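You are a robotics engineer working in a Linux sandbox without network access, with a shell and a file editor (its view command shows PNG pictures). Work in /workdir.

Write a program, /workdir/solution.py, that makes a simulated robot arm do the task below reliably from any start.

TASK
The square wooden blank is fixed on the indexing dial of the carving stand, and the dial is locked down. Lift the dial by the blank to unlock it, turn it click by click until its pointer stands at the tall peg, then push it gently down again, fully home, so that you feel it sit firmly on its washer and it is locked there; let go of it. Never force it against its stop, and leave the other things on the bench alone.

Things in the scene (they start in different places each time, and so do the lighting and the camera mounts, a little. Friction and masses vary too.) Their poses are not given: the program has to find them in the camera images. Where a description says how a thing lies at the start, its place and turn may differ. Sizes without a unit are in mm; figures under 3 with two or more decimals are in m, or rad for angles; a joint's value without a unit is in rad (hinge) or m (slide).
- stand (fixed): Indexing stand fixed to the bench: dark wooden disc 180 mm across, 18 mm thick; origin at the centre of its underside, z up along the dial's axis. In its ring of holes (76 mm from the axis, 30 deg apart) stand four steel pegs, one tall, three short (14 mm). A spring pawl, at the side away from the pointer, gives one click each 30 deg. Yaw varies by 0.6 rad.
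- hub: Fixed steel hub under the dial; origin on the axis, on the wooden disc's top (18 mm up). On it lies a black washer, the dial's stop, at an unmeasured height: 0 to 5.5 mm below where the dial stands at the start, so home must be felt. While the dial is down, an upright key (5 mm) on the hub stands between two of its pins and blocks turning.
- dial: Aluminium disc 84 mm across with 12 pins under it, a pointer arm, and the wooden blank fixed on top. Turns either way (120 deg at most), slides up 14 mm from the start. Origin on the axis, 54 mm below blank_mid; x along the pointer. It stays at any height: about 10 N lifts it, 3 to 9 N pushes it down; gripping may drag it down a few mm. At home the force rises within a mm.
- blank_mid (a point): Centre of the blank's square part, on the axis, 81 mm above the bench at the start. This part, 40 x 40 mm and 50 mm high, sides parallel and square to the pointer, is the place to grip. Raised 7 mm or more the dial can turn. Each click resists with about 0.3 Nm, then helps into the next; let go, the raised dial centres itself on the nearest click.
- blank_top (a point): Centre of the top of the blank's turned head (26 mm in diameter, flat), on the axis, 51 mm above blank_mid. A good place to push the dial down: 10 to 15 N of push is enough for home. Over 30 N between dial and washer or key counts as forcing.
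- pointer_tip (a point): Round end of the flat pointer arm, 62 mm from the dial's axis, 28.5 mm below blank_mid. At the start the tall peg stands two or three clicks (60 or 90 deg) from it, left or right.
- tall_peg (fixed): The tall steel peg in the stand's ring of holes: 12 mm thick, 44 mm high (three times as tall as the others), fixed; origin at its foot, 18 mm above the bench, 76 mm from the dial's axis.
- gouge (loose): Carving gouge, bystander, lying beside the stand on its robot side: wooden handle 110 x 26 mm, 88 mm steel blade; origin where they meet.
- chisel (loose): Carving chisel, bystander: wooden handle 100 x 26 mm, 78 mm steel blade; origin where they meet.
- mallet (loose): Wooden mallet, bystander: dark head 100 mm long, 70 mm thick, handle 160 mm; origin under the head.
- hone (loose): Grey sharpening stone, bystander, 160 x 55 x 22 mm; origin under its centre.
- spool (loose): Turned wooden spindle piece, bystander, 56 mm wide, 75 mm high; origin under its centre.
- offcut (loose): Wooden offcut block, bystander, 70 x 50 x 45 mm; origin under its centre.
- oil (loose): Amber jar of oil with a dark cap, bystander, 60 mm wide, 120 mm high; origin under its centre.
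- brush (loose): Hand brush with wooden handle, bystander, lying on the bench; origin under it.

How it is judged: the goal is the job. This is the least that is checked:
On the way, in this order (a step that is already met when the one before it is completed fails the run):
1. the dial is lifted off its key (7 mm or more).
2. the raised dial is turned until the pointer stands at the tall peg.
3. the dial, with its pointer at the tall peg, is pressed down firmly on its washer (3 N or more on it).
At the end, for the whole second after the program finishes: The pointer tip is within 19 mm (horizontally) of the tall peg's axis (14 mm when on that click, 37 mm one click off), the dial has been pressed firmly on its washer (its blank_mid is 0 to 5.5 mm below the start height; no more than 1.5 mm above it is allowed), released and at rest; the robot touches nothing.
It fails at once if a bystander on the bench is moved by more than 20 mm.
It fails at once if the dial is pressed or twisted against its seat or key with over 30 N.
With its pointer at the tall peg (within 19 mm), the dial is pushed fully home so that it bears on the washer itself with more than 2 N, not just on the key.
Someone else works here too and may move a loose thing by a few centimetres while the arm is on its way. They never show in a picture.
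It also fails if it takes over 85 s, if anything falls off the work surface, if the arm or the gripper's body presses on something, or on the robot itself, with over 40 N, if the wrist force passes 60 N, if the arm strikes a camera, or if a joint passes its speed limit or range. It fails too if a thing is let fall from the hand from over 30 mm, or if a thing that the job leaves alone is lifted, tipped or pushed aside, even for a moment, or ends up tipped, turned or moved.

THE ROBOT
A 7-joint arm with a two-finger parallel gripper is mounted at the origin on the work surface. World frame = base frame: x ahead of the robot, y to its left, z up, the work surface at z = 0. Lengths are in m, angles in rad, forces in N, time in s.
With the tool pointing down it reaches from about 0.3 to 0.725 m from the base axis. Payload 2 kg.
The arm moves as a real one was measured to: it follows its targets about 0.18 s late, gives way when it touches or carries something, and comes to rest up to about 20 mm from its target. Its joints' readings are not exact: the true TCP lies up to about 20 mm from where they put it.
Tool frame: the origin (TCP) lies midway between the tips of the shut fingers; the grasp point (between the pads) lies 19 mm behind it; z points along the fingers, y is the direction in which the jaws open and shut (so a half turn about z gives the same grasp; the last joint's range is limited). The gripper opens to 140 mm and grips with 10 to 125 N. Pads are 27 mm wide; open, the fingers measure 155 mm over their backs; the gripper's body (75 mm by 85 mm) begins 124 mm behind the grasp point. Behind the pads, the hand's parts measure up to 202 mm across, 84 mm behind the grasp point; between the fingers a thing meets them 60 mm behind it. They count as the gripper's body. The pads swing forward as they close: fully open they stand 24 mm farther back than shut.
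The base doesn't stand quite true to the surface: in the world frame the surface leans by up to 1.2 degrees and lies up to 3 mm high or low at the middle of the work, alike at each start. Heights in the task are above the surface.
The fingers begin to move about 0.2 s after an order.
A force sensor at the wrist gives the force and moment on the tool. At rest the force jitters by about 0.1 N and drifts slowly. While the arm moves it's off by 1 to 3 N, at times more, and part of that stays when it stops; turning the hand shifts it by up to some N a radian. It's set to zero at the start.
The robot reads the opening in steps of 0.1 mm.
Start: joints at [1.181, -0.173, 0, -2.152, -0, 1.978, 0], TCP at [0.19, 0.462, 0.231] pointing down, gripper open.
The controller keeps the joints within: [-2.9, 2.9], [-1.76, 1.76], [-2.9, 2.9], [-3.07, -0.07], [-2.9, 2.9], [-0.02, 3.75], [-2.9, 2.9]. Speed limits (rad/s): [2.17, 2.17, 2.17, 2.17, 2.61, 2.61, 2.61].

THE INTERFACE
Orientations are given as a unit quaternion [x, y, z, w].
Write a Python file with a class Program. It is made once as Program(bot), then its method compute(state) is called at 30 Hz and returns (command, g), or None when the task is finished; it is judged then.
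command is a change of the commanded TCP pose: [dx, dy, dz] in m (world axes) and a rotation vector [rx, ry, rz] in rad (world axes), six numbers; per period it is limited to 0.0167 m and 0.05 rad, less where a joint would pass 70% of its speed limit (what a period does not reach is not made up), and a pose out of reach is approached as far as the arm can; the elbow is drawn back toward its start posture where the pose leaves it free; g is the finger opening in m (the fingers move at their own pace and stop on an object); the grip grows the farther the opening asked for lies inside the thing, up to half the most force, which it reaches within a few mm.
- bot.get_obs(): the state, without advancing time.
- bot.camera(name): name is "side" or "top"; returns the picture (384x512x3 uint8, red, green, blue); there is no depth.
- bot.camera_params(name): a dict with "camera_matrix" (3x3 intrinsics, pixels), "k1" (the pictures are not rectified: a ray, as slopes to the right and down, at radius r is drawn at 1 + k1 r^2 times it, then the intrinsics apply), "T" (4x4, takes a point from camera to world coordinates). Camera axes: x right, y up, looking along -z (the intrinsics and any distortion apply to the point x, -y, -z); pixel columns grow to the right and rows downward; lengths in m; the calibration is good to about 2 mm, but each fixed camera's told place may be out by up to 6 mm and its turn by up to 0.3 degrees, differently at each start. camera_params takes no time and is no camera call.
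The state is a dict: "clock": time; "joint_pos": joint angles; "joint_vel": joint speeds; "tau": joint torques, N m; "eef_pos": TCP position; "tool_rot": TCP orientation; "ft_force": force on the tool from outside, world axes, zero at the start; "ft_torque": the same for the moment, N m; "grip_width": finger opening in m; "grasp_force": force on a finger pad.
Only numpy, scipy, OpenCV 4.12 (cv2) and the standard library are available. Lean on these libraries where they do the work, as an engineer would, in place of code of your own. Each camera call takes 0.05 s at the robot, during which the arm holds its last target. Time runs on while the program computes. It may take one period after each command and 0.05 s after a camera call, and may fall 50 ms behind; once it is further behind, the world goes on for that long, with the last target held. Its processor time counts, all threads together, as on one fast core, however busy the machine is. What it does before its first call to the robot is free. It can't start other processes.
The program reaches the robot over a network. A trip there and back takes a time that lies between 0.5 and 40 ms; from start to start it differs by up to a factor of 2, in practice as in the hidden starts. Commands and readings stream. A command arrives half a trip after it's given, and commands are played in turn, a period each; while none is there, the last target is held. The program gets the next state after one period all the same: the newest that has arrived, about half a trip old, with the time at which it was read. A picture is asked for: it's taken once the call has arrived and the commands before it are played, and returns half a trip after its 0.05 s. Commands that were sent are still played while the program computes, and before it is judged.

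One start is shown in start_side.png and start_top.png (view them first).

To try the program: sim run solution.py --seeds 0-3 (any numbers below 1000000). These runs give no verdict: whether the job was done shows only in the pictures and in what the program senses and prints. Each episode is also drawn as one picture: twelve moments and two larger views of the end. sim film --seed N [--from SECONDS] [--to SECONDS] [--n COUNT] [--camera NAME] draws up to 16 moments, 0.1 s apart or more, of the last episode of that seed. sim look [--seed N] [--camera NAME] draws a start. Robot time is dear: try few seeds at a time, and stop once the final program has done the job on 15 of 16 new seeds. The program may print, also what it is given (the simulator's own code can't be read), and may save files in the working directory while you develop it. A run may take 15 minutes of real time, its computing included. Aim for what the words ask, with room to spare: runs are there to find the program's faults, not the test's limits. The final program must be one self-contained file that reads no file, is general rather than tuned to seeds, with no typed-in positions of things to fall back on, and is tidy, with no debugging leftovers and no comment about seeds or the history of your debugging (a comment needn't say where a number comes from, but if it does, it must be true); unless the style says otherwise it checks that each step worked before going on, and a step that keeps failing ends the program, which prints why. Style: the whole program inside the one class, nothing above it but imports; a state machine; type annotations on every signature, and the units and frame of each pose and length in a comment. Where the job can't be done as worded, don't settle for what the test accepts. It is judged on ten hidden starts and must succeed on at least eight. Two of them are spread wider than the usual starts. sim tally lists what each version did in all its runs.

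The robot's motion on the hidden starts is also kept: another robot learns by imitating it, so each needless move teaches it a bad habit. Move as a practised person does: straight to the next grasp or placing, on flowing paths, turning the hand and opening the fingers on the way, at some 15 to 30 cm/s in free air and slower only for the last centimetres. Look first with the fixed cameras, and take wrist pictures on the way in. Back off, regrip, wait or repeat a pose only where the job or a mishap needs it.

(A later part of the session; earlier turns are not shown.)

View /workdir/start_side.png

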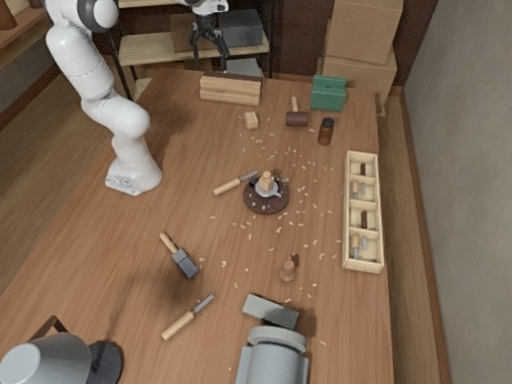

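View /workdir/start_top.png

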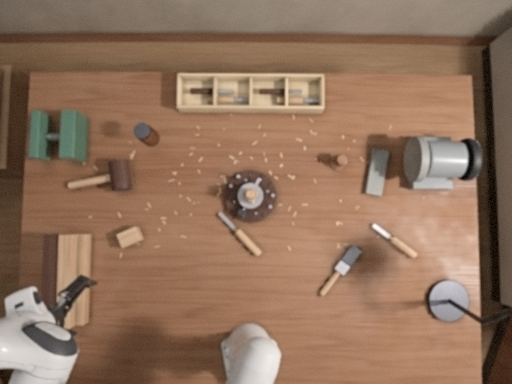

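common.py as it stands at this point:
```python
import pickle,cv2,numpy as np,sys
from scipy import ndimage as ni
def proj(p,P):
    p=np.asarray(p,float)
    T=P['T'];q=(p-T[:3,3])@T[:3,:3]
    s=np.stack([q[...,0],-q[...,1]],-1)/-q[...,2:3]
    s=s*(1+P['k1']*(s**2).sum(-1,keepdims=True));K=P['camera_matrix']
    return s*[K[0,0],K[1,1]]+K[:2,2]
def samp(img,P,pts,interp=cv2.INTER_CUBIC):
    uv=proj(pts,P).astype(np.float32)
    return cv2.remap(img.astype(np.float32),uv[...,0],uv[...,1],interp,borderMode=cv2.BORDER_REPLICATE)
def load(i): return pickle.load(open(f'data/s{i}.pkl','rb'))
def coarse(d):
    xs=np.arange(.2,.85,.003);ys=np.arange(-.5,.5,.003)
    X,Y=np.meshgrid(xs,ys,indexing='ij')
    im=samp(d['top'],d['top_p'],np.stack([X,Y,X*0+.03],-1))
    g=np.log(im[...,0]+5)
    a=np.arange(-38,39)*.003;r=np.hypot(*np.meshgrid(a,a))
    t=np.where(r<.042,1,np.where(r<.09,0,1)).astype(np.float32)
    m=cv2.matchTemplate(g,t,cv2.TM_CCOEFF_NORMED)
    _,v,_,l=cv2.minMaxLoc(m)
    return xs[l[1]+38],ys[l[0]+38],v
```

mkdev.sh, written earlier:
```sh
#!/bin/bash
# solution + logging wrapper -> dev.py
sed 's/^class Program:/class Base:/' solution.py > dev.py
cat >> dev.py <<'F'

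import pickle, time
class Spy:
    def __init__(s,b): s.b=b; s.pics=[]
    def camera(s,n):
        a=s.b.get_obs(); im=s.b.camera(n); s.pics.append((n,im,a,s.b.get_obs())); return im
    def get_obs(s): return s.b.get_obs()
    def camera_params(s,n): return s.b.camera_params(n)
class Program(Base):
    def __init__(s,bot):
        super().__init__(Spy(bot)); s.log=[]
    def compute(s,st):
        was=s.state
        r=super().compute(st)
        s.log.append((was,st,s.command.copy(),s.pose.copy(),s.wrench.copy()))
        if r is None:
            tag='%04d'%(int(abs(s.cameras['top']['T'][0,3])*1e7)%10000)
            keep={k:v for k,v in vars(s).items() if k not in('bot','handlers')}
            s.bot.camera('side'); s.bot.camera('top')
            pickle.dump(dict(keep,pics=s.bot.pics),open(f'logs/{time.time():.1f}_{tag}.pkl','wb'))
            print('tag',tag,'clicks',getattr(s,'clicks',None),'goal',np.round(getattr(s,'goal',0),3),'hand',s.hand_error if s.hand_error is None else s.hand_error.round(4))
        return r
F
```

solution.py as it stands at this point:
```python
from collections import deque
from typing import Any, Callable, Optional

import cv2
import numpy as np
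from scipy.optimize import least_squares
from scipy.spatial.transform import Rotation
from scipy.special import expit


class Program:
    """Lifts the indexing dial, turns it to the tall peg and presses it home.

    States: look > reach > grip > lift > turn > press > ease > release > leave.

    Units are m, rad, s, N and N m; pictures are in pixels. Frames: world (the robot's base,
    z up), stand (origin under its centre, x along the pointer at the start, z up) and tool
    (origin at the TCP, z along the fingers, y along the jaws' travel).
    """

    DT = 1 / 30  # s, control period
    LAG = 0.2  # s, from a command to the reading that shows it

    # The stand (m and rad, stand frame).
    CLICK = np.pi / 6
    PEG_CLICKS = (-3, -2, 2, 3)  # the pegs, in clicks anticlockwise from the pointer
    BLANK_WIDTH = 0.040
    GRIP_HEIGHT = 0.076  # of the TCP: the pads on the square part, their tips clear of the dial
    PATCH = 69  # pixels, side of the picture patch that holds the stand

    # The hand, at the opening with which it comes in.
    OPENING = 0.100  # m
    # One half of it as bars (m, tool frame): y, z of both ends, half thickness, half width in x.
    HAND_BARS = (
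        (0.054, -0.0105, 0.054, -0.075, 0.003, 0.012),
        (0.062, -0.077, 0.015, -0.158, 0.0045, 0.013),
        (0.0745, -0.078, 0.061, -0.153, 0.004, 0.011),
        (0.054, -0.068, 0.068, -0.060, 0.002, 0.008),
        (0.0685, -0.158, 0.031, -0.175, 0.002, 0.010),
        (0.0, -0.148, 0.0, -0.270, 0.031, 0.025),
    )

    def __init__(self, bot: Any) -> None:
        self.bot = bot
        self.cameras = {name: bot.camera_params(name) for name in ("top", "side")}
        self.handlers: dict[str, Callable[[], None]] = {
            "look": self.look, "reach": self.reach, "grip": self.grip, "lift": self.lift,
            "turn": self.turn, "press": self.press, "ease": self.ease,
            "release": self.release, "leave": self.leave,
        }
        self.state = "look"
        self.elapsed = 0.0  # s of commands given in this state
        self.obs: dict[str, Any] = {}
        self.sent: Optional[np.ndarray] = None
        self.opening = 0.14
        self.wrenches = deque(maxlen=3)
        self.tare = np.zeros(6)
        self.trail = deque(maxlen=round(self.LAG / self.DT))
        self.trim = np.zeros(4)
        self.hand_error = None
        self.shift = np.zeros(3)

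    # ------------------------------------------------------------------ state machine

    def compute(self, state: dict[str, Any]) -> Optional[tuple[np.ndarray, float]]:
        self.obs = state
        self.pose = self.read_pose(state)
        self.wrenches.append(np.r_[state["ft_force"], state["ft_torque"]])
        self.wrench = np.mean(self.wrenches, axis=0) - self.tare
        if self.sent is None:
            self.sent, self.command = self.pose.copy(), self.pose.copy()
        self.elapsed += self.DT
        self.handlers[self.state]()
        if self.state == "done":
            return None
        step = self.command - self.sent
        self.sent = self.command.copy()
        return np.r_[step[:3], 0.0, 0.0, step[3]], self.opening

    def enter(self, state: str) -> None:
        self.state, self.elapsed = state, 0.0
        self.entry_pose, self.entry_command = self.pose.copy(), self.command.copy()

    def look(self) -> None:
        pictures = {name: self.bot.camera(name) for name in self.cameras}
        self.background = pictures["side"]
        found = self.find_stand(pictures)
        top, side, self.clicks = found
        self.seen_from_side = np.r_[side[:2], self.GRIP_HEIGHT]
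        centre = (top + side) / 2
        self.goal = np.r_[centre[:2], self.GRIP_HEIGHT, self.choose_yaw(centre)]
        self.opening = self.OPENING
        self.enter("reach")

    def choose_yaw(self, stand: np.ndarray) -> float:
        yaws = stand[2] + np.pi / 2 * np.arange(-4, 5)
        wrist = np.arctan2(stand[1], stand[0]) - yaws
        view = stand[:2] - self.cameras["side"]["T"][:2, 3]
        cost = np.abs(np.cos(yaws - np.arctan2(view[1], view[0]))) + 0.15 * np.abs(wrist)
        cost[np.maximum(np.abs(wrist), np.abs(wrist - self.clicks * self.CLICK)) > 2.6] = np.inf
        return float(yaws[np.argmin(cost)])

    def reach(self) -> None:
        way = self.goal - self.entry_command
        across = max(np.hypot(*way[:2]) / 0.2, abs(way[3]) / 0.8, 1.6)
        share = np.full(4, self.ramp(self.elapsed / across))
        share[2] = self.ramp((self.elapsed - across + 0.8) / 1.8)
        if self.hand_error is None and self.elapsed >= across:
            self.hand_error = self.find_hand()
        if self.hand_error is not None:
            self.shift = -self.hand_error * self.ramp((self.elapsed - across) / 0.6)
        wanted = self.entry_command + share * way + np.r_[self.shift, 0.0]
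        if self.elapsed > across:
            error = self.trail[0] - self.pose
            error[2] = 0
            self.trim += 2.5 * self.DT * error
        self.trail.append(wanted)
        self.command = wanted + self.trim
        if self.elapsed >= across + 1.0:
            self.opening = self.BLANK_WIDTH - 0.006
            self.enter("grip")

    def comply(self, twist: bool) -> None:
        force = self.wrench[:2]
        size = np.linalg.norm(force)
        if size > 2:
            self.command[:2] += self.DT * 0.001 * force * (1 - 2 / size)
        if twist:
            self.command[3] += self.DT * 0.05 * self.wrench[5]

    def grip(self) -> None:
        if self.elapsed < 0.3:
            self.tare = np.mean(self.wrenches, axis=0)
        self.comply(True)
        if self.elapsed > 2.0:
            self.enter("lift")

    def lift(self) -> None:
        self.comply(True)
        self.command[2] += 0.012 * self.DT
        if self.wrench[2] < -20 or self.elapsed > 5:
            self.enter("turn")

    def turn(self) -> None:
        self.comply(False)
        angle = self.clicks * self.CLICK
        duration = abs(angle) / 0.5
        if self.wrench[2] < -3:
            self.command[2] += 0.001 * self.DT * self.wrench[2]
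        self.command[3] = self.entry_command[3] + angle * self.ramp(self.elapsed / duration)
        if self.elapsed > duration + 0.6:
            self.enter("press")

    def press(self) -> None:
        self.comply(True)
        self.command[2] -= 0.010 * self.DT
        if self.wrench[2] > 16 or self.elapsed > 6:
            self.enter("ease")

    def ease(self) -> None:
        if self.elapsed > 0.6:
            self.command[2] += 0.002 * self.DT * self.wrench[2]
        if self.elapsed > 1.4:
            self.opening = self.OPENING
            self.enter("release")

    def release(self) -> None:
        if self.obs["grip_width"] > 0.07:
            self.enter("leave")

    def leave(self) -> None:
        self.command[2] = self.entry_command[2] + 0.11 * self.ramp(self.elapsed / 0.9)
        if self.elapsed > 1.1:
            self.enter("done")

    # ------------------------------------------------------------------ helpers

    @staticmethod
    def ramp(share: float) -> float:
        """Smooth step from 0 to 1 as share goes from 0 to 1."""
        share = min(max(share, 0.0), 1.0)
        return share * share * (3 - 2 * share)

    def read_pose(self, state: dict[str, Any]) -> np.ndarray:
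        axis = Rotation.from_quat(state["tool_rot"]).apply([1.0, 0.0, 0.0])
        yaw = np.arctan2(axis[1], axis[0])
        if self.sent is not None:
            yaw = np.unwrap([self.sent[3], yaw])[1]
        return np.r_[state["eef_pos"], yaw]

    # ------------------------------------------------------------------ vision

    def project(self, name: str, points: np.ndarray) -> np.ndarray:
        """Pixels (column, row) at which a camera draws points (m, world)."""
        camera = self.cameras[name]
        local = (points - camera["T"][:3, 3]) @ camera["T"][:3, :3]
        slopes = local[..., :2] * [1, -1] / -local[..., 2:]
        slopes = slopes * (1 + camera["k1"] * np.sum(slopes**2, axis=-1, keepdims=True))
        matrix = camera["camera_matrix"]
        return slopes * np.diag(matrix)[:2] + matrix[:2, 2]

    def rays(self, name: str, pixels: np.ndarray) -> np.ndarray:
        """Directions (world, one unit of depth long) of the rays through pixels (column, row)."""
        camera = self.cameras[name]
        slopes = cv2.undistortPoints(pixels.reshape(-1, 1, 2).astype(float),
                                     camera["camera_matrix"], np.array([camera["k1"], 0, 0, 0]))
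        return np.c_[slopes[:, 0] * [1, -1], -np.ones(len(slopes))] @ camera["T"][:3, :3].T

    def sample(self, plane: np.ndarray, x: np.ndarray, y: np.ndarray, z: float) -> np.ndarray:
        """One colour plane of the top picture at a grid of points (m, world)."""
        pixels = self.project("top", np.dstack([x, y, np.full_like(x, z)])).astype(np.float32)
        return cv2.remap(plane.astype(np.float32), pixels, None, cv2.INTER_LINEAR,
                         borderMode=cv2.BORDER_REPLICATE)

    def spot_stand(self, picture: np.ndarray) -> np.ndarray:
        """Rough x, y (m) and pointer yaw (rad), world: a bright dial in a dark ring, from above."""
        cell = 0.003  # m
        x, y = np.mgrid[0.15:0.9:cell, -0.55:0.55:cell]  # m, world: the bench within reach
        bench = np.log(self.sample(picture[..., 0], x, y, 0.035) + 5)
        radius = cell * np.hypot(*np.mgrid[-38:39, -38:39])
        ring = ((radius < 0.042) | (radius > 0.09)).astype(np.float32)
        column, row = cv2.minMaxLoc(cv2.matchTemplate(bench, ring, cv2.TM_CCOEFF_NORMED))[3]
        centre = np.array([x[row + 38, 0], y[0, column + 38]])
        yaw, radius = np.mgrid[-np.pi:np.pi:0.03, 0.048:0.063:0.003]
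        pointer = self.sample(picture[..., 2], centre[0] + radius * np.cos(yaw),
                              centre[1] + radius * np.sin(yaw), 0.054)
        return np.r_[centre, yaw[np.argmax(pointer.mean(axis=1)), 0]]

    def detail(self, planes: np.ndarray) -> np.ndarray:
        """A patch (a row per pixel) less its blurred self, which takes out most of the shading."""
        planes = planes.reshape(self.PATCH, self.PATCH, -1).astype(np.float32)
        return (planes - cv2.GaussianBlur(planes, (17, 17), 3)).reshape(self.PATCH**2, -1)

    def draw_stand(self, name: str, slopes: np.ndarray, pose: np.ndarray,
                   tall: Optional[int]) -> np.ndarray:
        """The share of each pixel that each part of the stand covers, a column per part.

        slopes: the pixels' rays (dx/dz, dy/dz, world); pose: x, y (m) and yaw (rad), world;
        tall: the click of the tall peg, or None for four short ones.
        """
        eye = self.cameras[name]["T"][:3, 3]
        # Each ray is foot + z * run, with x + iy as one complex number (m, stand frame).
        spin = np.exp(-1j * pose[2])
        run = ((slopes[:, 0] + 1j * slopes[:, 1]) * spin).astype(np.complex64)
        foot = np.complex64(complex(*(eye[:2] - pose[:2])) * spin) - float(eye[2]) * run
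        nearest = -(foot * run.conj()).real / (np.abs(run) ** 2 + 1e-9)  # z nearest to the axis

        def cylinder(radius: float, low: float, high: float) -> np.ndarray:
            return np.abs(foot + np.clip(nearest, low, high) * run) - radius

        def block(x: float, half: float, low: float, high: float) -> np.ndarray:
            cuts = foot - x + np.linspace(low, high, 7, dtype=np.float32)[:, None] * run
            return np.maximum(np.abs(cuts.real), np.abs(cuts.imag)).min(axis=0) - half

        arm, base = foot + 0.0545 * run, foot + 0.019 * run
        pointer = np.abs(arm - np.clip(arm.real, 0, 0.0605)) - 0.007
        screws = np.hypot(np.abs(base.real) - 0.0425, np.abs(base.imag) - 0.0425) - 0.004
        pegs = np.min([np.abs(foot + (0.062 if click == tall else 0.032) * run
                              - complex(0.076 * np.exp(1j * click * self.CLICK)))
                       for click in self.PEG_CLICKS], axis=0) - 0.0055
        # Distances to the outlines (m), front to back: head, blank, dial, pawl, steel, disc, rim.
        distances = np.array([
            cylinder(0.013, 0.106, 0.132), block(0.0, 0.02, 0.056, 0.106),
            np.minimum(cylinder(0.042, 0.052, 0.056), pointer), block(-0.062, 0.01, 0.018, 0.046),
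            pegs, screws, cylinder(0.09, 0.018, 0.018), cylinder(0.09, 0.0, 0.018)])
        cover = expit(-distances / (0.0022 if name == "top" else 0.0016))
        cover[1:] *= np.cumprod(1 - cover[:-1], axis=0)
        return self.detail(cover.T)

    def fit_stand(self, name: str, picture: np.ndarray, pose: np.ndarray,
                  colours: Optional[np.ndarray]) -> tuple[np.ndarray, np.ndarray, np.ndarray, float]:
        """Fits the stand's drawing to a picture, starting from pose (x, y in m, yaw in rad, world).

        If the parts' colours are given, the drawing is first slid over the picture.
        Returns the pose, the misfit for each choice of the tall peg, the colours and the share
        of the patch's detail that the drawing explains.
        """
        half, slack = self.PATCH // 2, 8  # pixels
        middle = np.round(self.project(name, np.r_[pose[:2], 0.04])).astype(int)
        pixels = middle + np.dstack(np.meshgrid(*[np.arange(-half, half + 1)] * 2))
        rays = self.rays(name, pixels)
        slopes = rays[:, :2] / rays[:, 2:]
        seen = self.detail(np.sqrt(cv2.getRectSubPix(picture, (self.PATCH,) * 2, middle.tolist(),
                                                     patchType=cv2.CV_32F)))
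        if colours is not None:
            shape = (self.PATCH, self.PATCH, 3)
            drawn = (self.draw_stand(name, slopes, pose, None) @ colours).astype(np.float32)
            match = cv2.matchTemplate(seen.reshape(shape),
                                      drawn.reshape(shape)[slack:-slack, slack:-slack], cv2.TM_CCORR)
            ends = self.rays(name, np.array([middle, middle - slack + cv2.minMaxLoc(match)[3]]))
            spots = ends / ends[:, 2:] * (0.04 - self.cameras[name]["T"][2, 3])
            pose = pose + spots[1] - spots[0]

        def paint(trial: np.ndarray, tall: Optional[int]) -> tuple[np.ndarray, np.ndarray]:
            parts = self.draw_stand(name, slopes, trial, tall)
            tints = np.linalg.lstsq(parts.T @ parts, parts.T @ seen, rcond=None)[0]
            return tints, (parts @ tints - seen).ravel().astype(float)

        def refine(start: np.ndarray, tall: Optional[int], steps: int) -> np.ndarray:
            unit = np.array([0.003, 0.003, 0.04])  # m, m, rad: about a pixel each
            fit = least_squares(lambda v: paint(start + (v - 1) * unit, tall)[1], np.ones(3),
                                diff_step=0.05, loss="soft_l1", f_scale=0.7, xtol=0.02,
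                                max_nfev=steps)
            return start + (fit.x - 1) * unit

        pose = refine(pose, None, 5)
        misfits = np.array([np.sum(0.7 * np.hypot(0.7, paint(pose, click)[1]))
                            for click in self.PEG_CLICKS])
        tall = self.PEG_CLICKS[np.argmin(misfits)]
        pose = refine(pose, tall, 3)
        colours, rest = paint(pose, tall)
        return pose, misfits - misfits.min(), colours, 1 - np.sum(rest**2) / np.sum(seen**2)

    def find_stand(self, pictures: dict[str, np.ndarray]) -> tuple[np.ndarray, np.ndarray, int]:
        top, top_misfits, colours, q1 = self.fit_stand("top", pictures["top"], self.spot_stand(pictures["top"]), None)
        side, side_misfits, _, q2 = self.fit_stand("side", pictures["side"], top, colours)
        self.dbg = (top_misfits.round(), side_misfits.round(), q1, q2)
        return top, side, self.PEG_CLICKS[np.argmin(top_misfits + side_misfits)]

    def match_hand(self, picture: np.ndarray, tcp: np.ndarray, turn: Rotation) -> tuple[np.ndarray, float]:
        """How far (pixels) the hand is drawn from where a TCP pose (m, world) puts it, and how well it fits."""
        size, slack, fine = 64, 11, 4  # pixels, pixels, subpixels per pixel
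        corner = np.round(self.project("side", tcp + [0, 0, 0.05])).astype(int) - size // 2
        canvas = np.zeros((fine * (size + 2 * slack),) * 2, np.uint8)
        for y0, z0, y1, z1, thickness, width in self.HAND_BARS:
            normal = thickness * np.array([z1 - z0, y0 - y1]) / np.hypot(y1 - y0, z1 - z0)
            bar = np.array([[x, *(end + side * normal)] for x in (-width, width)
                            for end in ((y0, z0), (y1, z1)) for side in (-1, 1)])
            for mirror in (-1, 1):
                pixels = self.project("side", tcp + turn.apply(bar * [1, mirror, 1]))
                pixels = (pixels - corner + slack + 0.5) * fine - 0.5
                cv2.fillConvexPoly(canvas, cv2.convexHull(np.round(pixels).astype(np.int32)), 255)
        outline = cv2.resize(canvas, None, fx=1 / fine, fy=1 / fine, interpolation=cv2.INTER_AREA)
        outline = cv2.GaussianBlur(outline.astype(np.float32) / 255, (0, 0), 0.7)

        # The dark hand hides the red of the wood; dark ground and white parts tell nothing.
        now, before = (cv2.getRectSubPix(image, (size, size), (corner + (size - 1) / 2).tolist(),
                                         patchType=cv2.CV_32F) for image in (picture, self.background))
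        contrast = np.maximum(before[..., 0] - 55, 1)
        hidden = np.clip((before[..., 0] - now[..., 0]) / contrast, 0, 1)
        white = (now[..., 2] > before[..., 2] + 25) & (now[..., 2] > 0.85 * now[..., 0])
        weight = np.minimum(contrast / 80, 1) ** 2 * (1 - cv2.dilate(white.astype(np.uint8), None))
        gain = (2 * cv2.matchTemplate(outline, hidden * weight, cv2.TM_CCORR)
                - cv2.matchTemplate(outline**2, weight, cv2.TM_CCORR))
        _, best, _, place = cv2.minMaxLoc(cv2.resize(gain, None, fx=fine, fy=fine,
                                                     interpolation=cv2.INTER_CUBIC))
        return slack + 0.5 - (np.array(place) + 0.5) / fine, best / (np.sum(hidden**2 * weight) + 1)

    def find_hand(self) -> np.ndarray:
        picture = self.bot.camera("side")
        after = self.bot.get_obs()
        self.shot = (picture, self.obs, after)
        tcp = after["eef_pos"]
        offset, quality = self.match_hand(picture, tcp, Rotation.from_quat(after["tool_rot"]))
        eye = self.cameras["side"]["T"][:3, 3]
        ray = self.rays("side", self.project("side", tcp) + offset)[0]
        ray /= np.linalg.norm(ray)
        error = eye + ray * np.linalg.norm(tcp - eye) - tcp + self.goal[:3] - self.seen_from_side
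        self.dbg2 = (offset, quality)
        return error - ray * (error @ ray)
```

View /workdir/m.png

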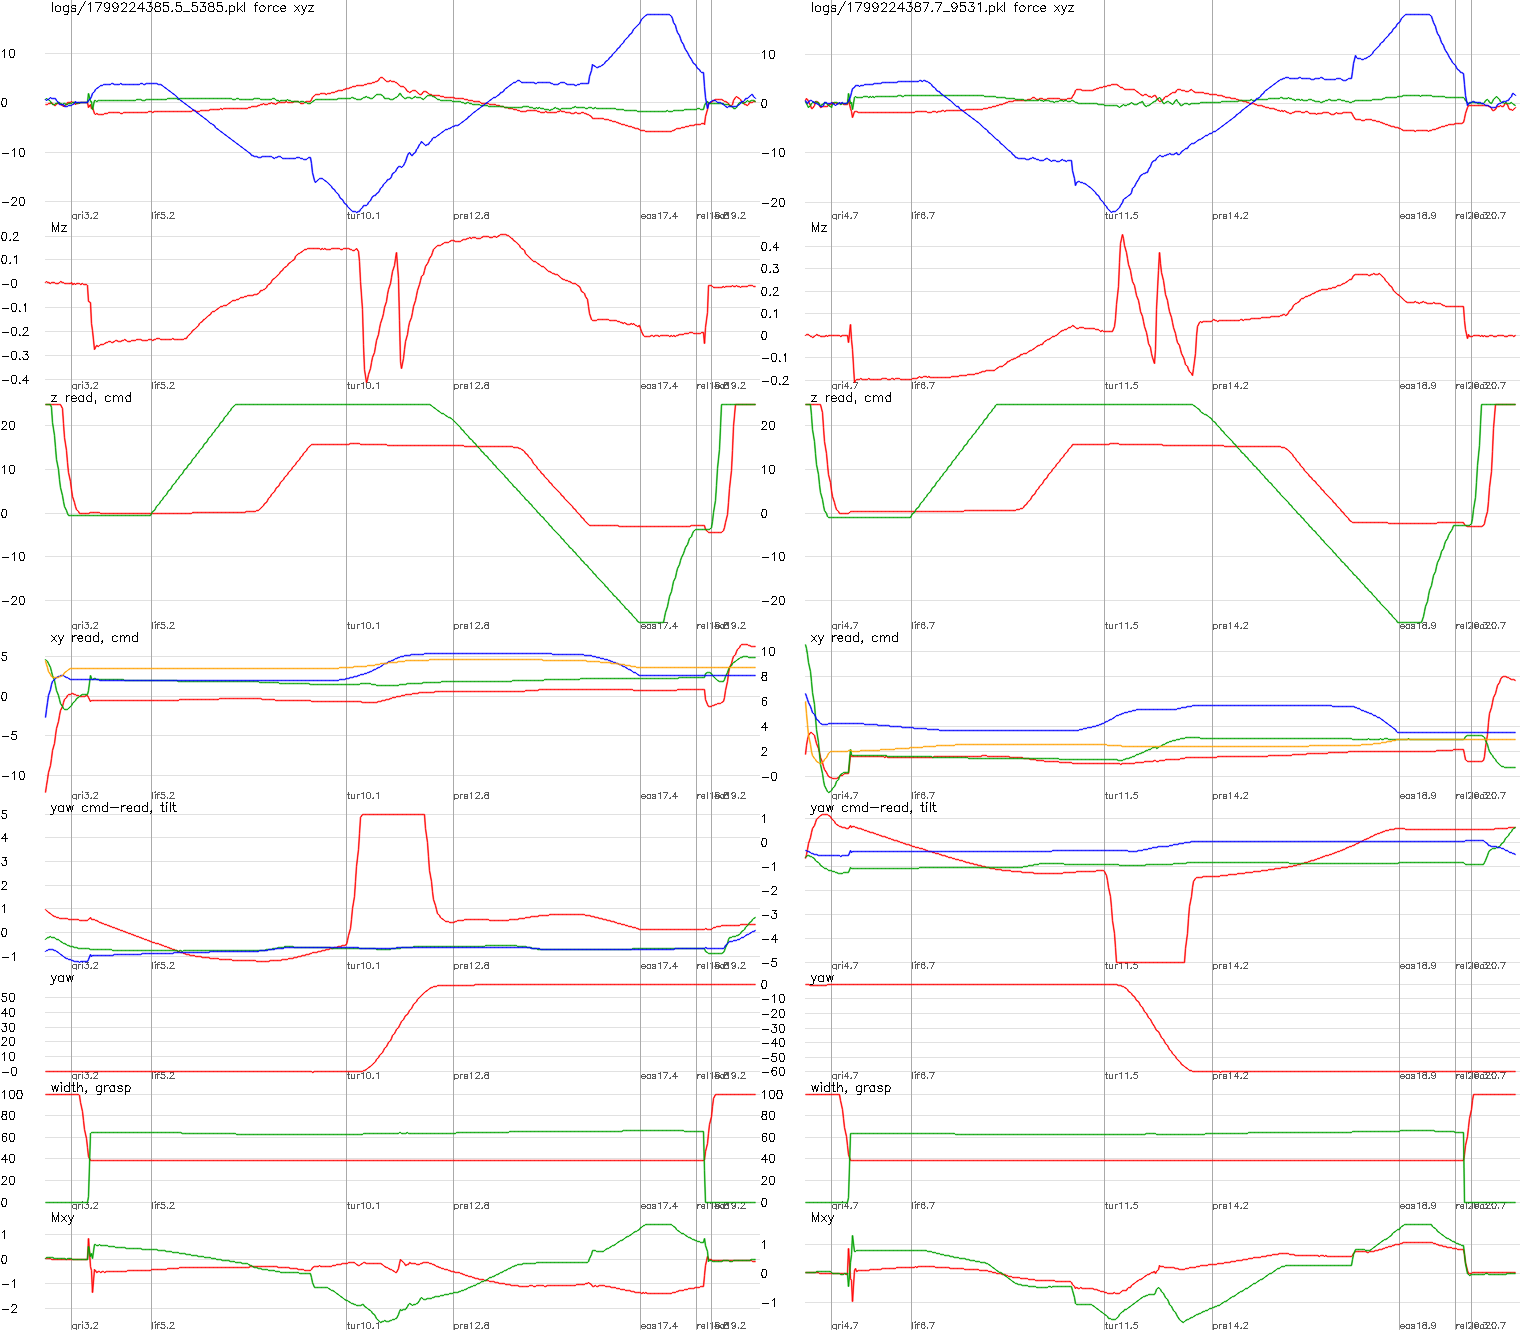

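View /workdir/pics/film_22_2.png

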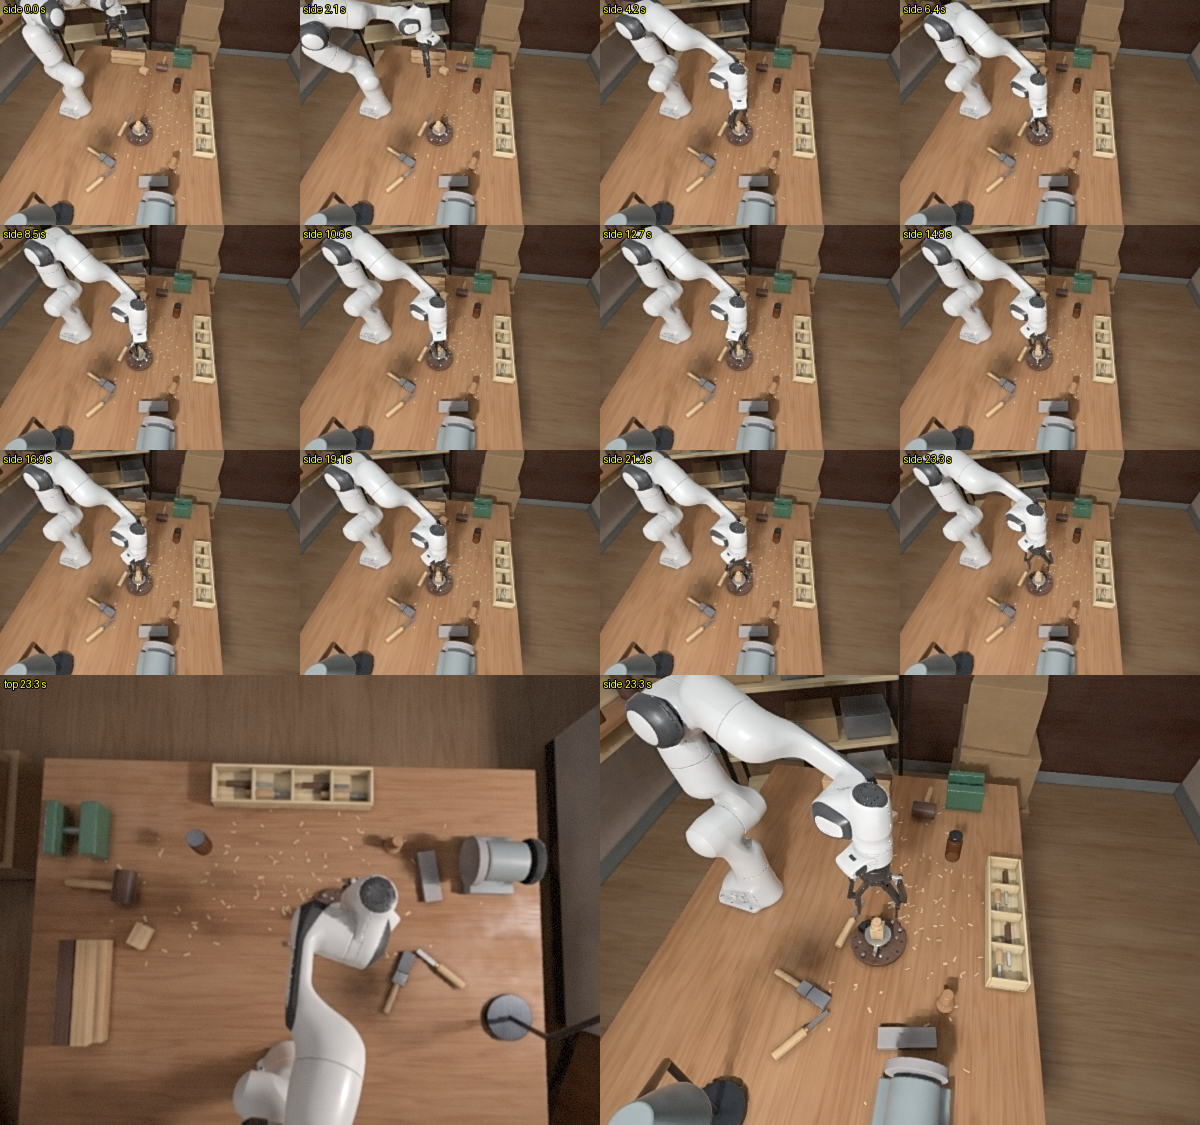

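```bash
cd /workdir; cat > handchk.py <<'E'
from common import *
import glob
from solution import Program
from scipy.spatial.transform import Rotation as R
np.set_printoptions(precision=2,suppress=True,linewidth=180)
class Bot:
    def __init__(s,d):s.d=d
    def camera_params(s,n):return s.d['cameras'][n]
for f in sorted(glob.glob('logs/*'))[-int(sys.argv[1]):]:
    d=pickle.load(open(f,'rb'));p=Program(Bot(d));p.background=d['background']
    L=d['log'];t=np.array([l[1]['clock'] for l in L]);P=np.array([l[1]['eef_pos'] for l in L])
    S=[q for q in d['pics'] if q[0]=='side']
    for q in S[1:]:
        a,b=q[2:];print(f[-8:-4],'t %.3f %.3f'%(a['clock'],b['clock']),(b['eef_pos']-a['eef_pos'])*1e3,b['eef_pos'][2].round(3),b['grip_width'],*[p.match_hand(q[1],s['eef_pos'],R.from_quat(s['tool_rot'])) for s in (a,b)])
E
python handchk.py 2
```

```text
5385 t 2.092 2.175 [  6.66  -7.1  -10.18] 0.187 0.10005 (array([-1.12,  0.88]), np.float32(0.9081428)) (array([-2.62, -2.38]), np.float32(0.9006836))
5385 t 20.308 20.383 [-0.15 -0.06  0.77] 0.167 0.10005 (array([-1.62,  0.38]), np.float32(0.853594)) (array([-1.62,  0.38]), np.float32(0.8509885))
9531 t 3.567 3.650 [ 2.76 -5.54 -9.31] 0.183 0.10005 (array([ 2.12, -2.38]), np.float32(0.8105903)) (array([ 1.38, -5.38]), np.float32(0.81886905))
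9531 t 21.783 21.867 [-0.16  0.05  1.01] 0.171 0.10005 (array([ 1.38, -3.38]), np.float32(0.8249988)) (array([ 1.38, -3.38]), np.float32(0.8198042))
```

```bash
cd /workdir; python - <<'E'
s=open('solution.py').read()
vis=s[s.index("    # ------------------------------------------------------------------ vision"):s.index("    def find_stand(")]
head='''from collections import deque
from typing import Any, Callable, Optional

import cv2
import numpy as np
from scipy.optimize import least_squares
from scipy.spatial.transform import Rotation
from scipy.special import expit


class Program:
    """Lifts the indexing dial by its blank, turns it to the tall peg and presses it home.

    States: look > reach > grip > lift > turn > press > release > leave > done.
    A step that fails is tried again; after too many tries the hand lets go and leaves.

    Units are m, rad, s, N and N m, and pixels in pictures. Frames: world (the robot's base,
    z up), stand (origin under its centre, x along the pointer at the start, z up) and tool
    (origin at the TCP, z along the fingers, y along the jaws' travel). The hand always points
    down, so its pose is [x, y, z (m), yaw of the tool's x axis (rad)] in the world frame.
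    """

    DT = 1 / 30  # s, control period
    LAG = 0.2  # s, from a command to the reading that shows it
    TRIES = 3  # of each step

    # The stand.
    CLICK = np.pi / 6  # rad
    PEG_CLICKS = (-3, -2, 2, 3)  # the pegs, in clicks anticlockwise from the pointer
    BLANK_WIDTH = 0.040  # m
    GRIP_HEIGHT = 0.076  # m, stand z of the TCP: pads on the square part, tips clear of the dial
    CLEAR_HEIGHT = 0.160  # m, stand z of the TCP: fingertips above the blank's head
    RAISE = 0.012  # m above the gripped height: clear of the key, short of the end of travel
    HOME_PUSH = 8.0  # N on the washer, on top of the force that slides the dial
    PATCH = 69  # pixels, side of the picture patch that holds the stand

    # The hand, at the opening with which it comes in.
    OPENING = 0.100  # m
    # One half of it as bars (m, tool frame): y, z of both ends, half thickness, half width in x.
    HAND_BARS = (
        (0.054, -0.0105, 0.054, -0.075, 0.003, 0.012),
        (0.062, -0.077, 0.015, -0.158, 0.0045, 0.013),
        (0.0745, -0.078, 0.061, -0.153, 0.004, 0.011),
        (0.054, -0.068, 0.068, -0.060, 0.002, 0.008),
        (0.0685, -0.158, 0.031, -0.175, 0.002, 0.010),
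        (0.0, -0.148, 0.0, -0.270, 0.031, 0.025),
    )

    def __init__(self, bot: Any) -> None:
        self.bot = bot
        self.cameras = {name: bot.camera_params(name) for name in ("top", "side")}
        self.handlers: dict[str, Callable[[], None]] = {
            "look": self.look, "reach": self.reach, "grip": self.grip, "lift": self.lift,
            "turn": self.turn, "press": self.press, "release": self.release, "leave": self.leave,
        }
        self.state = "look"
        self.after_leaving = "done"
        self.elapsed = 0.0  # s of commands given in this state
        self.steady = 0.0  # s for which this state's end condition has held
        self.failures: dict[str, int] = {}

        # Readings.
        self.obs = bot.get_obs()
        self.pose = self.read_pose(self.obs, 0.0)  # hand pose, world
        self.wrenches: deque[np.ndarray] = deque(maxlen=3)
        self.tare = np.zeros(6)  # N and N m, world: the wrench of the free hand
        self.wrench = np.zeros(6)  # N and N m, world: on the hand, less the tare

        # Commands.
        self.command = self.pose.copy()  # hand pose, world
        self.origin = self.pose.copy()  # hand pose, world: the command when this state began
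        self.opening = self.obs["grip_width"]  # m

        # What the cameras found.
        self.background = np.empty(0)  # the side picture without the hand over the stand
        self.clicks = 0  # from the pointer to the tall peg, anticlockwise
        self.goal = np.zeros(4)  # hand pose, world: the grip on the blank
        self.side_bias = np.zeros(3)  # m, world: where the side camera puts things, less the truth
        self.hand_error: Optional[np.ndarray] = None  # m, world: true TCP less its reading

        # What the arm felt.
        self.trail: deque[np.ndarray] = deque(maxlen=round(self.LAG / self.DT))  # wanted hand poses
        self.trim = np.zeros(4)  # hand pose change, world: makes up for the arm's falling short
        self.gripped = np.zeros(4)  # hand pose, world: as read with the locked dial in the grip
        self.slide_forces: list[float] = []  # N, world z: while the dial slides down

    # ------------------------------------------------------------------ state machine

    def compute(self, state: dict[str, Any]) -> Optional[tuple[np.ndarray, float]]:
        """One period: returns the pose change (m and rad, world) and the finger opening (m)."""
        self.obs = state
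        self.pose = self.read_pose(state, self.command[3])
        self.wrenches.append(np.r_[state["ft_force"], state["ft_torque"]])
        self.wrench = np.mean(self.wrenches, axis=0) - self.tare
        self.elapsed += self.DT
        previous = self.command.copy()
        if self.state in ("lift", "turn", "press") and not self.holds_blank():
            self.give_up("the blank slipped in the fingers")
        self.handlers[self.state]()
        if self.state == "done":
            return None
        step = self.command - previous
        return np.r_[step[:3], 0.0, 0.0, step[3]], self.opening

    def enter(self, state: str) -> None:
        self.state, self.elapsed, self.steady = state, 0.0, 0.0
        self.origin = self.command.copy()

    def retry(self, why: str, state: str) -> None:
        """Counts a failure of the present step and goes back to state, or gives up."""
        self.failures[self.state] = self.failures.get(self.state, 0) + 1
        if self.failures[self.state] >= self.TRIES:
            self.give_up(why)
            return
        print(f"{self.state}: {why}; trying again")
        if state == "reach":
            self.after_leaving, state = "reach", "release"
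        self.enter(state)

    def give_up(self, why: str) -> None:
        print(f"Giving up in step '{self.state}': {why}")
        self.after_leaving = "done"
        self.enter("done" if self.state == "look" else "release")

    def lasts(self, condition: bool, duration: float) -> bool:
        """Whether this state's end condition has held for duration (s)."""
        self.steady = self.steady + self.DT if condition else 0.0
        return self.steady >= duration

    # ------------------------------------------------------------------ states

    def look(self) -> None:
        """Finds the stand and its tall peg in both fixed cameras and plans the grip."""
        above, self.background = self.bot.camera("top"), self.bot.camera("side")
        # Stand poses: x, y (m) and pointer yaw (rad), world.
        top, top_misfits, colours, fit = self.fit_stand("top", above, self.spot_stand(above), None)
        if fit < 0.25:
            self.retry("the stand is not to be seen", "look")
            return
        side, side_misfits, _, fit = self.fit_stand("side", self.background, top, colours)
        if fit < 0.15 or np.hypot(*(side - top)[:2]) > 0.035:
            side, side_misfits = top, 0.0  # no good view from the side: go by the top one alone
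        misfits = top_misfits + side_misfits
        best, second = np.argsort(misfits)[:2]
        if misfits[second] - misfits[best] < 8:
            self.retry("the tall peg cannot be told from the short ones", "look")
            return
        self.clicks = self.PEG_CLICKS[best]
        stand = (2 * top + side) / 3  # the view from above does not depend on the bench's height
        self.side_bias[:2] = (side - stand)[:2]
        self.goal = np.r_[stand[:2], self.GRIP_HEIGHT, self.choose_yaw(stand)]
        self.opening = self.OPENING
        self.enter("reach")

    def reach(self) -> None:
        """One curve across the bench and down round the blank, corrected on the way by sight."""
        way = self.goal - self.origin
        across = max(np.hypot(*way[:2]) / 0.2, abs(way[3]) / 0.8, 0.8)  # s
        late = self.elapsed - across  # s since the command came over the blank
        wanted = self.origin + way * self.ramp(self.elapsed / across)
        wanted[2] = self.origin[2] + way[2] * self.ramp((late + 0.7) / 1.7)
        if late < 0:
            self.tare = np.mean(self.wrenches, axis=0)
            self.hand_error, self.trim = None, np.zeros(4)
        else:
            if self.hand_error is None:
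                self.hand_error = self.find_hand()
            wanted[:3] -= self.hand_error * self.ramp(late / 0.6)
            self.trim += self.DT * np.array([2.5, 2.5, 0.0, 2.5]) * (self.trail[0] - self.pose)
        self.trail.append(wanted)
        self.command = wanted + self.trim
        if np.linalg.norm(self.wrench[:3]) > 10:
            self.command[2] = self.pose[2]
            self.retry("the fingers met something on the way down", "reach")
        elif late >= 1.0:
            self.opening = self.BLANK_WIDTH - 0.006
            self.enter("grip")

    def grip(self) -> None:
        """Closes on the blank, which draws the yielding hand on to its middle."""
        if self.elapsed < 0.3:  # the fingers have not reached it yet
            self.tare = np.mean(self.wrenches, axis=0)
        self.give_way(twist=True)
        if self.lasts(self.holds_blank(), 0.1):
            self.gripped = self.pose.copy()
            self.enter("lift")
        elif self.elapsed > 2.0:
            self.retry("the fingers did not close on the blank's flats", "reach")

    def lift(self) -> None:
        """Pulls the dial off its key. The arm is a soft spring, so its readings lead the way."""
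        self.give_way(twist=True)
        short = self.RAISE - self.height()  # m
        pull = -self.wrench[2]  # N
        speed = min(0.045 if pull < 6 else 0.022, 2.5 * short, 0.004 * (22 - pull))  # m/s
        self.command[2] += self.DT * speed
        if short < 0.0015:
            self.enter("turn")
        elif self.elapsed > 6.0:
            self.give_up("the dial does not come up")

    def turn(self) -> None:
        """Turns through the clicks, easing the pull until the hand only steadies the dial."""
        self.give_way(twist=False)
        self.push(-4.0, 0.02)
        target = self.gripped[3] + self.clicks * self.CLICK  # rad, world yaw of the hand
        angle = target - self.origin[3]  # rad
        duration = 0.6 + abs(angle) / 0.8  # s
        self.command[3] = self.origin[3] + angle * self.ramp(self.elapsed / duration)
        if abs(self.wrench[5]) > 0.75:
            self.command[3] = self.pose[3]
            self.retry("the dial resists turning", "lift")
        elif self.elapsed > duration and abs(target - self.pose[3]) < 0.04:
            self.slide_forces = []
            self.enter("press")
        elif self.elapsed > duration + 1.5:
            self.retry("the pointer did not come round to the tall peg", "lift")

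    def press(self) -> None:
        """Slides the dial down until it stands still under a firm push, and checks it is home."""
        self.give_way(twist=True)
        if 0.004 < self.height() < self.RAISE - 0.003 and self.wrench[2] < 12:
            self.slide_forces.append(self.wrench[2])
        sliding = np.median(self.slide_forces[:6]) if self.slide_forces else 6.0  # N
        firm = max(sliding + self.HOME_PUSH, 13.0)  # N
        self.push(firm + 1.5, 0.04 if self.wrench[2] < 0 else 0.02)
        if self.lasts(self.wrench[2] > firm, 0.3):
            if self.height() < 0.0015:
                print(f"Turned {self.clicks:+d} clicks and pressed home with {self.wrench[2]:.0f} N")
                self.enter("release")
            else:
                self.retry("the dial stands on its key, short of home", "lift")
        elif self.elapsed > 8.0:
            self.retry("no firm seat was felt", "lift")

    def release(self) -> None:
        """Takes the load off the arm, so that it does not spring, and opens the fingers."""
        self.give_way(twist=True)
        self.push(0.0, 0.06)
        if abs(self.wrench[2]) < 7 or self.elapsed > 2.0:
            self.opening = self.OPENING
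        if self.opening == self.OPENING and self.obs["grip_width"] > self.BLANK_WIDTH + 0.015:
            self.enter("leave")
        elif self.elapsed > 4.0:
            print("Giving up in step 'release': the fingers do not open")
            self.enter("done")

    def leave(self) -> None:
        """Rises straight up, clear of the blank."""
        rise = self.CLEAR_HEIGHT - self.GRIP_HEIGHT  # m
        self.command[2] = self.origin[2] + rise * self.ramp(self.elapsed / 0.7)
        if self.elapsed > 0.7 + self.LAG:
            self.enter(self.after_leaving)
            self.after_leaving = "done"

    # ------------------------------------------------------------------ motion and touch

    @staticmethod
    def ramp(share: float) -> float:
        """A smooth step from 0 to 1 as share goes from 0 to 1."""
        share = min(max(share, 0.0), 1.0)
        return share * share * (3 - 2 * share)

    @staticmethod
    def read_pose(state: dict[str, Any], near: float) -> np.ndarray:
        """The hand pose (world) as read, with its yaw within half a turn of near (rad)."""
        axis = Rotation.from_quat(state["tool_rot"]).apply([1.0, 0.0, 0.0])
        return np.r_[state["eef_pos"], np.unwrap([near, np.arctan2(axis[1], axis[0])])[1]]

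    def choose_yaw(self, stand: np.ndarray) -> float:
        """The hand's yaw (rad, world) for a stand at x, y (m) and pointer yaw (rad), world.

        The jaws should close along the side camera's line of sight, where it cannot judge
        distance, and the last joint must have room for the whole turn.
        """
        yaws = stand[2] + np.pi / 2 * np.arange(-4, 5)
        wrist = np.arctan2(stand[1], stand[0]) - yaws  # rad, the last joint at the grip
        sight = stand[:2] - self.cameras["side"]["T"][:2, 3]  # m, world
        cost = np.abs(np.cos(yaws - np.arctan2(sight[1], sight[0]))) + 0.15 * np.abs(wrist)
        cost[np.maximum(np.abs(wrist), np.abs(wrist - self.clicks * self.CLICK)) > 2.6] = np.inf
        return float(yaws[np.argmin(cost)])

    def holds_blank(self) -> bool:
        return abs(self.obs["grip_width"] - self.BLANK_WIDTH) < 0.005 and self.obs["grasp_force"] > 20

    def height(self) -> float:
        """How far (m, world z) the dial stands above where it was gripped."""
        return self.pose[2] - self.gripped[2]

    def give_way(self, twist: bool) -> None:
        """Yields to sideways force, and to twist if asked, so the hand follows the dial's axis."""
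        force = self.wrench[:2]
        self.command[:2] += self.DT * 0.002 * force * (1 - 1.5 / max(np.linalg.norm(force), 1.5))
        if twist:
            self.command[3] += self.DT * 0.12 * self.wrench[5]

    def push(self, force: float, speed: float) -> None:
        """Steers the downward push toward force (N), moving the command at up to speed (m/s)."""
        self.command[2] += self.DT * np.clip(0.005 * (self.wrench[2] - force), -speed, speed)

'''
mh=s[s.index("    def match_hand("):s.index("    def find_hand(")]
mh=mh.replace('''    def match_hand(self, picture: np.ndarray, tcp: np.ndarray, turn: Rotation) -> tuple[np.ndarray, float]:
        """How far (pixels) the hand is drawn from where a TCP pose (m, world) puts it, and how well it fits."""''','''    def match_hand(self, picture: np.ndarray, tcp: np.ndarray,
                   turn: Rotation) -> tuple[np.ndarray, float]:
        """Slides the hand's outline, for a TCP at tcp (m, world) and turn, over a side picture.

        Returns the best shift (pixels) and the share of what is hidden that the outline explains.
        """''')
tail='''    def find_hand(self) -> np.ndarray:
        """The true TCP less its reading (m, world), across the side camera's line of sight."""
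        for _ in range(self.TRIES):
            before, picture, after = self.bot.get_obs(), self.bot.camera("side"), self.bot.get_obs()
            # The picture is taken 0.05 s before the reading that follows it.
            share = 0.05 / max(after["clock"] - before["clock"], 0.05)
            tcp = after["eef_pos"] + share * (before["eef_pos"] - after["eef_pos"])  # m, world
            shift, fit = self.match_hand(picture, tcp, Rotation.from_quat(after["tool_rot"]))
            if fit > 0.35:
                eye = self.cameras["side"]["T"][:3, 3]  # m, world
                ray = self.rays("side", self.project("side", tcp) + shift)[0]
                ray /= np.linalg.norm(ray)
                error = eye - tcp - self.side_bias
                return error - ray * (error @ ray)
        print("reach: the hand is not to be seen; going by the readings and by touch")
        return np.zeros(3)
'''
vis=vis.replace('''                  colours: Optional[np.ndarray]) -> tuple[np.ndarray, np.ndarray, np.ndarray, float]:''','''                  colours: Optional[np.ndarray]
                  ) -> tuple[np.ndarray, np.ndarray, np.ndarray, float]:''')
open('solution.py','w').write(head+vis+mh+tail)
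E
./mkdev.sh; sim run dev.py --seeds 3-6;python plot.py 2
```

View /workdir/m.png

```text
seed 3: ran (14.48 s, 0.07 s of it while the program computed)
  peaks (forces smoothed over 0.04 s; joint_speed as a share of its limit): {'wrist_N': 15.37, 'joint_speed': 0.31}
  printed:
    Turned +2 clicks and pressed home with 15 N
    tag 9800 clicks 2 goal [ 0.65   0.049  0.076 -0.382] hand [-0.0037  0.0009  0.0006]
seed 4: ran (14.09 s, 0.1 s of it while the program computed)
  peaks (forces smoothed over 0.04 s; joint_speed as a share of its limit): {'wrist_N': 16.56, 'joint_speed': 0.36}
  printed:
    Turned -3 clicks and pressed home with 16 N
    tag 5849 clicks -3 goal [ 0.487  0.16   0.076 -0.004] hand [-0.0099  0.0047  0.0073]
seed 5: ran (14.67 s, 0.08 s of it while the program computed)
  peaks (forces smoothed over 0.04 s; joint_speed as a share of its limit): {'wrist_N': 15.45, 'joint_speed': 0.36}
  printed:
    Turned -3 clicks and pressed home with 15 N
    tag 5171 clicks -3 goal [ 0.587  0.039  0.076 -0.261] hand [-0.0066  0.0051  0.0051]
seed 6: ran (14.51 s, 0.09 s of it while the program computed)
  peaks (forces smoothed over 0.04 s; joint_speed as a share of its limit): {'wrist_N': 13.98, 'joint_speed': 0.32}
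  printed:
    Turned -2 clicks and pressed home with 14 N
    tag 6765 clicks -2 goal [ 0.653 -0.022  0.076 -0.15 ] hand [-0.006   0.0042  0.0035]
seed 3 drawn, picture: /workdir/pics/film_26_3.png
seed 4 drawn, picture: /workdir/pics/film_26_4.png
seed 5 drawn, picture: /workdir/pics/film_26_5.png
seed 6 drawn, picture: /workdir/pics/film_26_6.png
4 run
```

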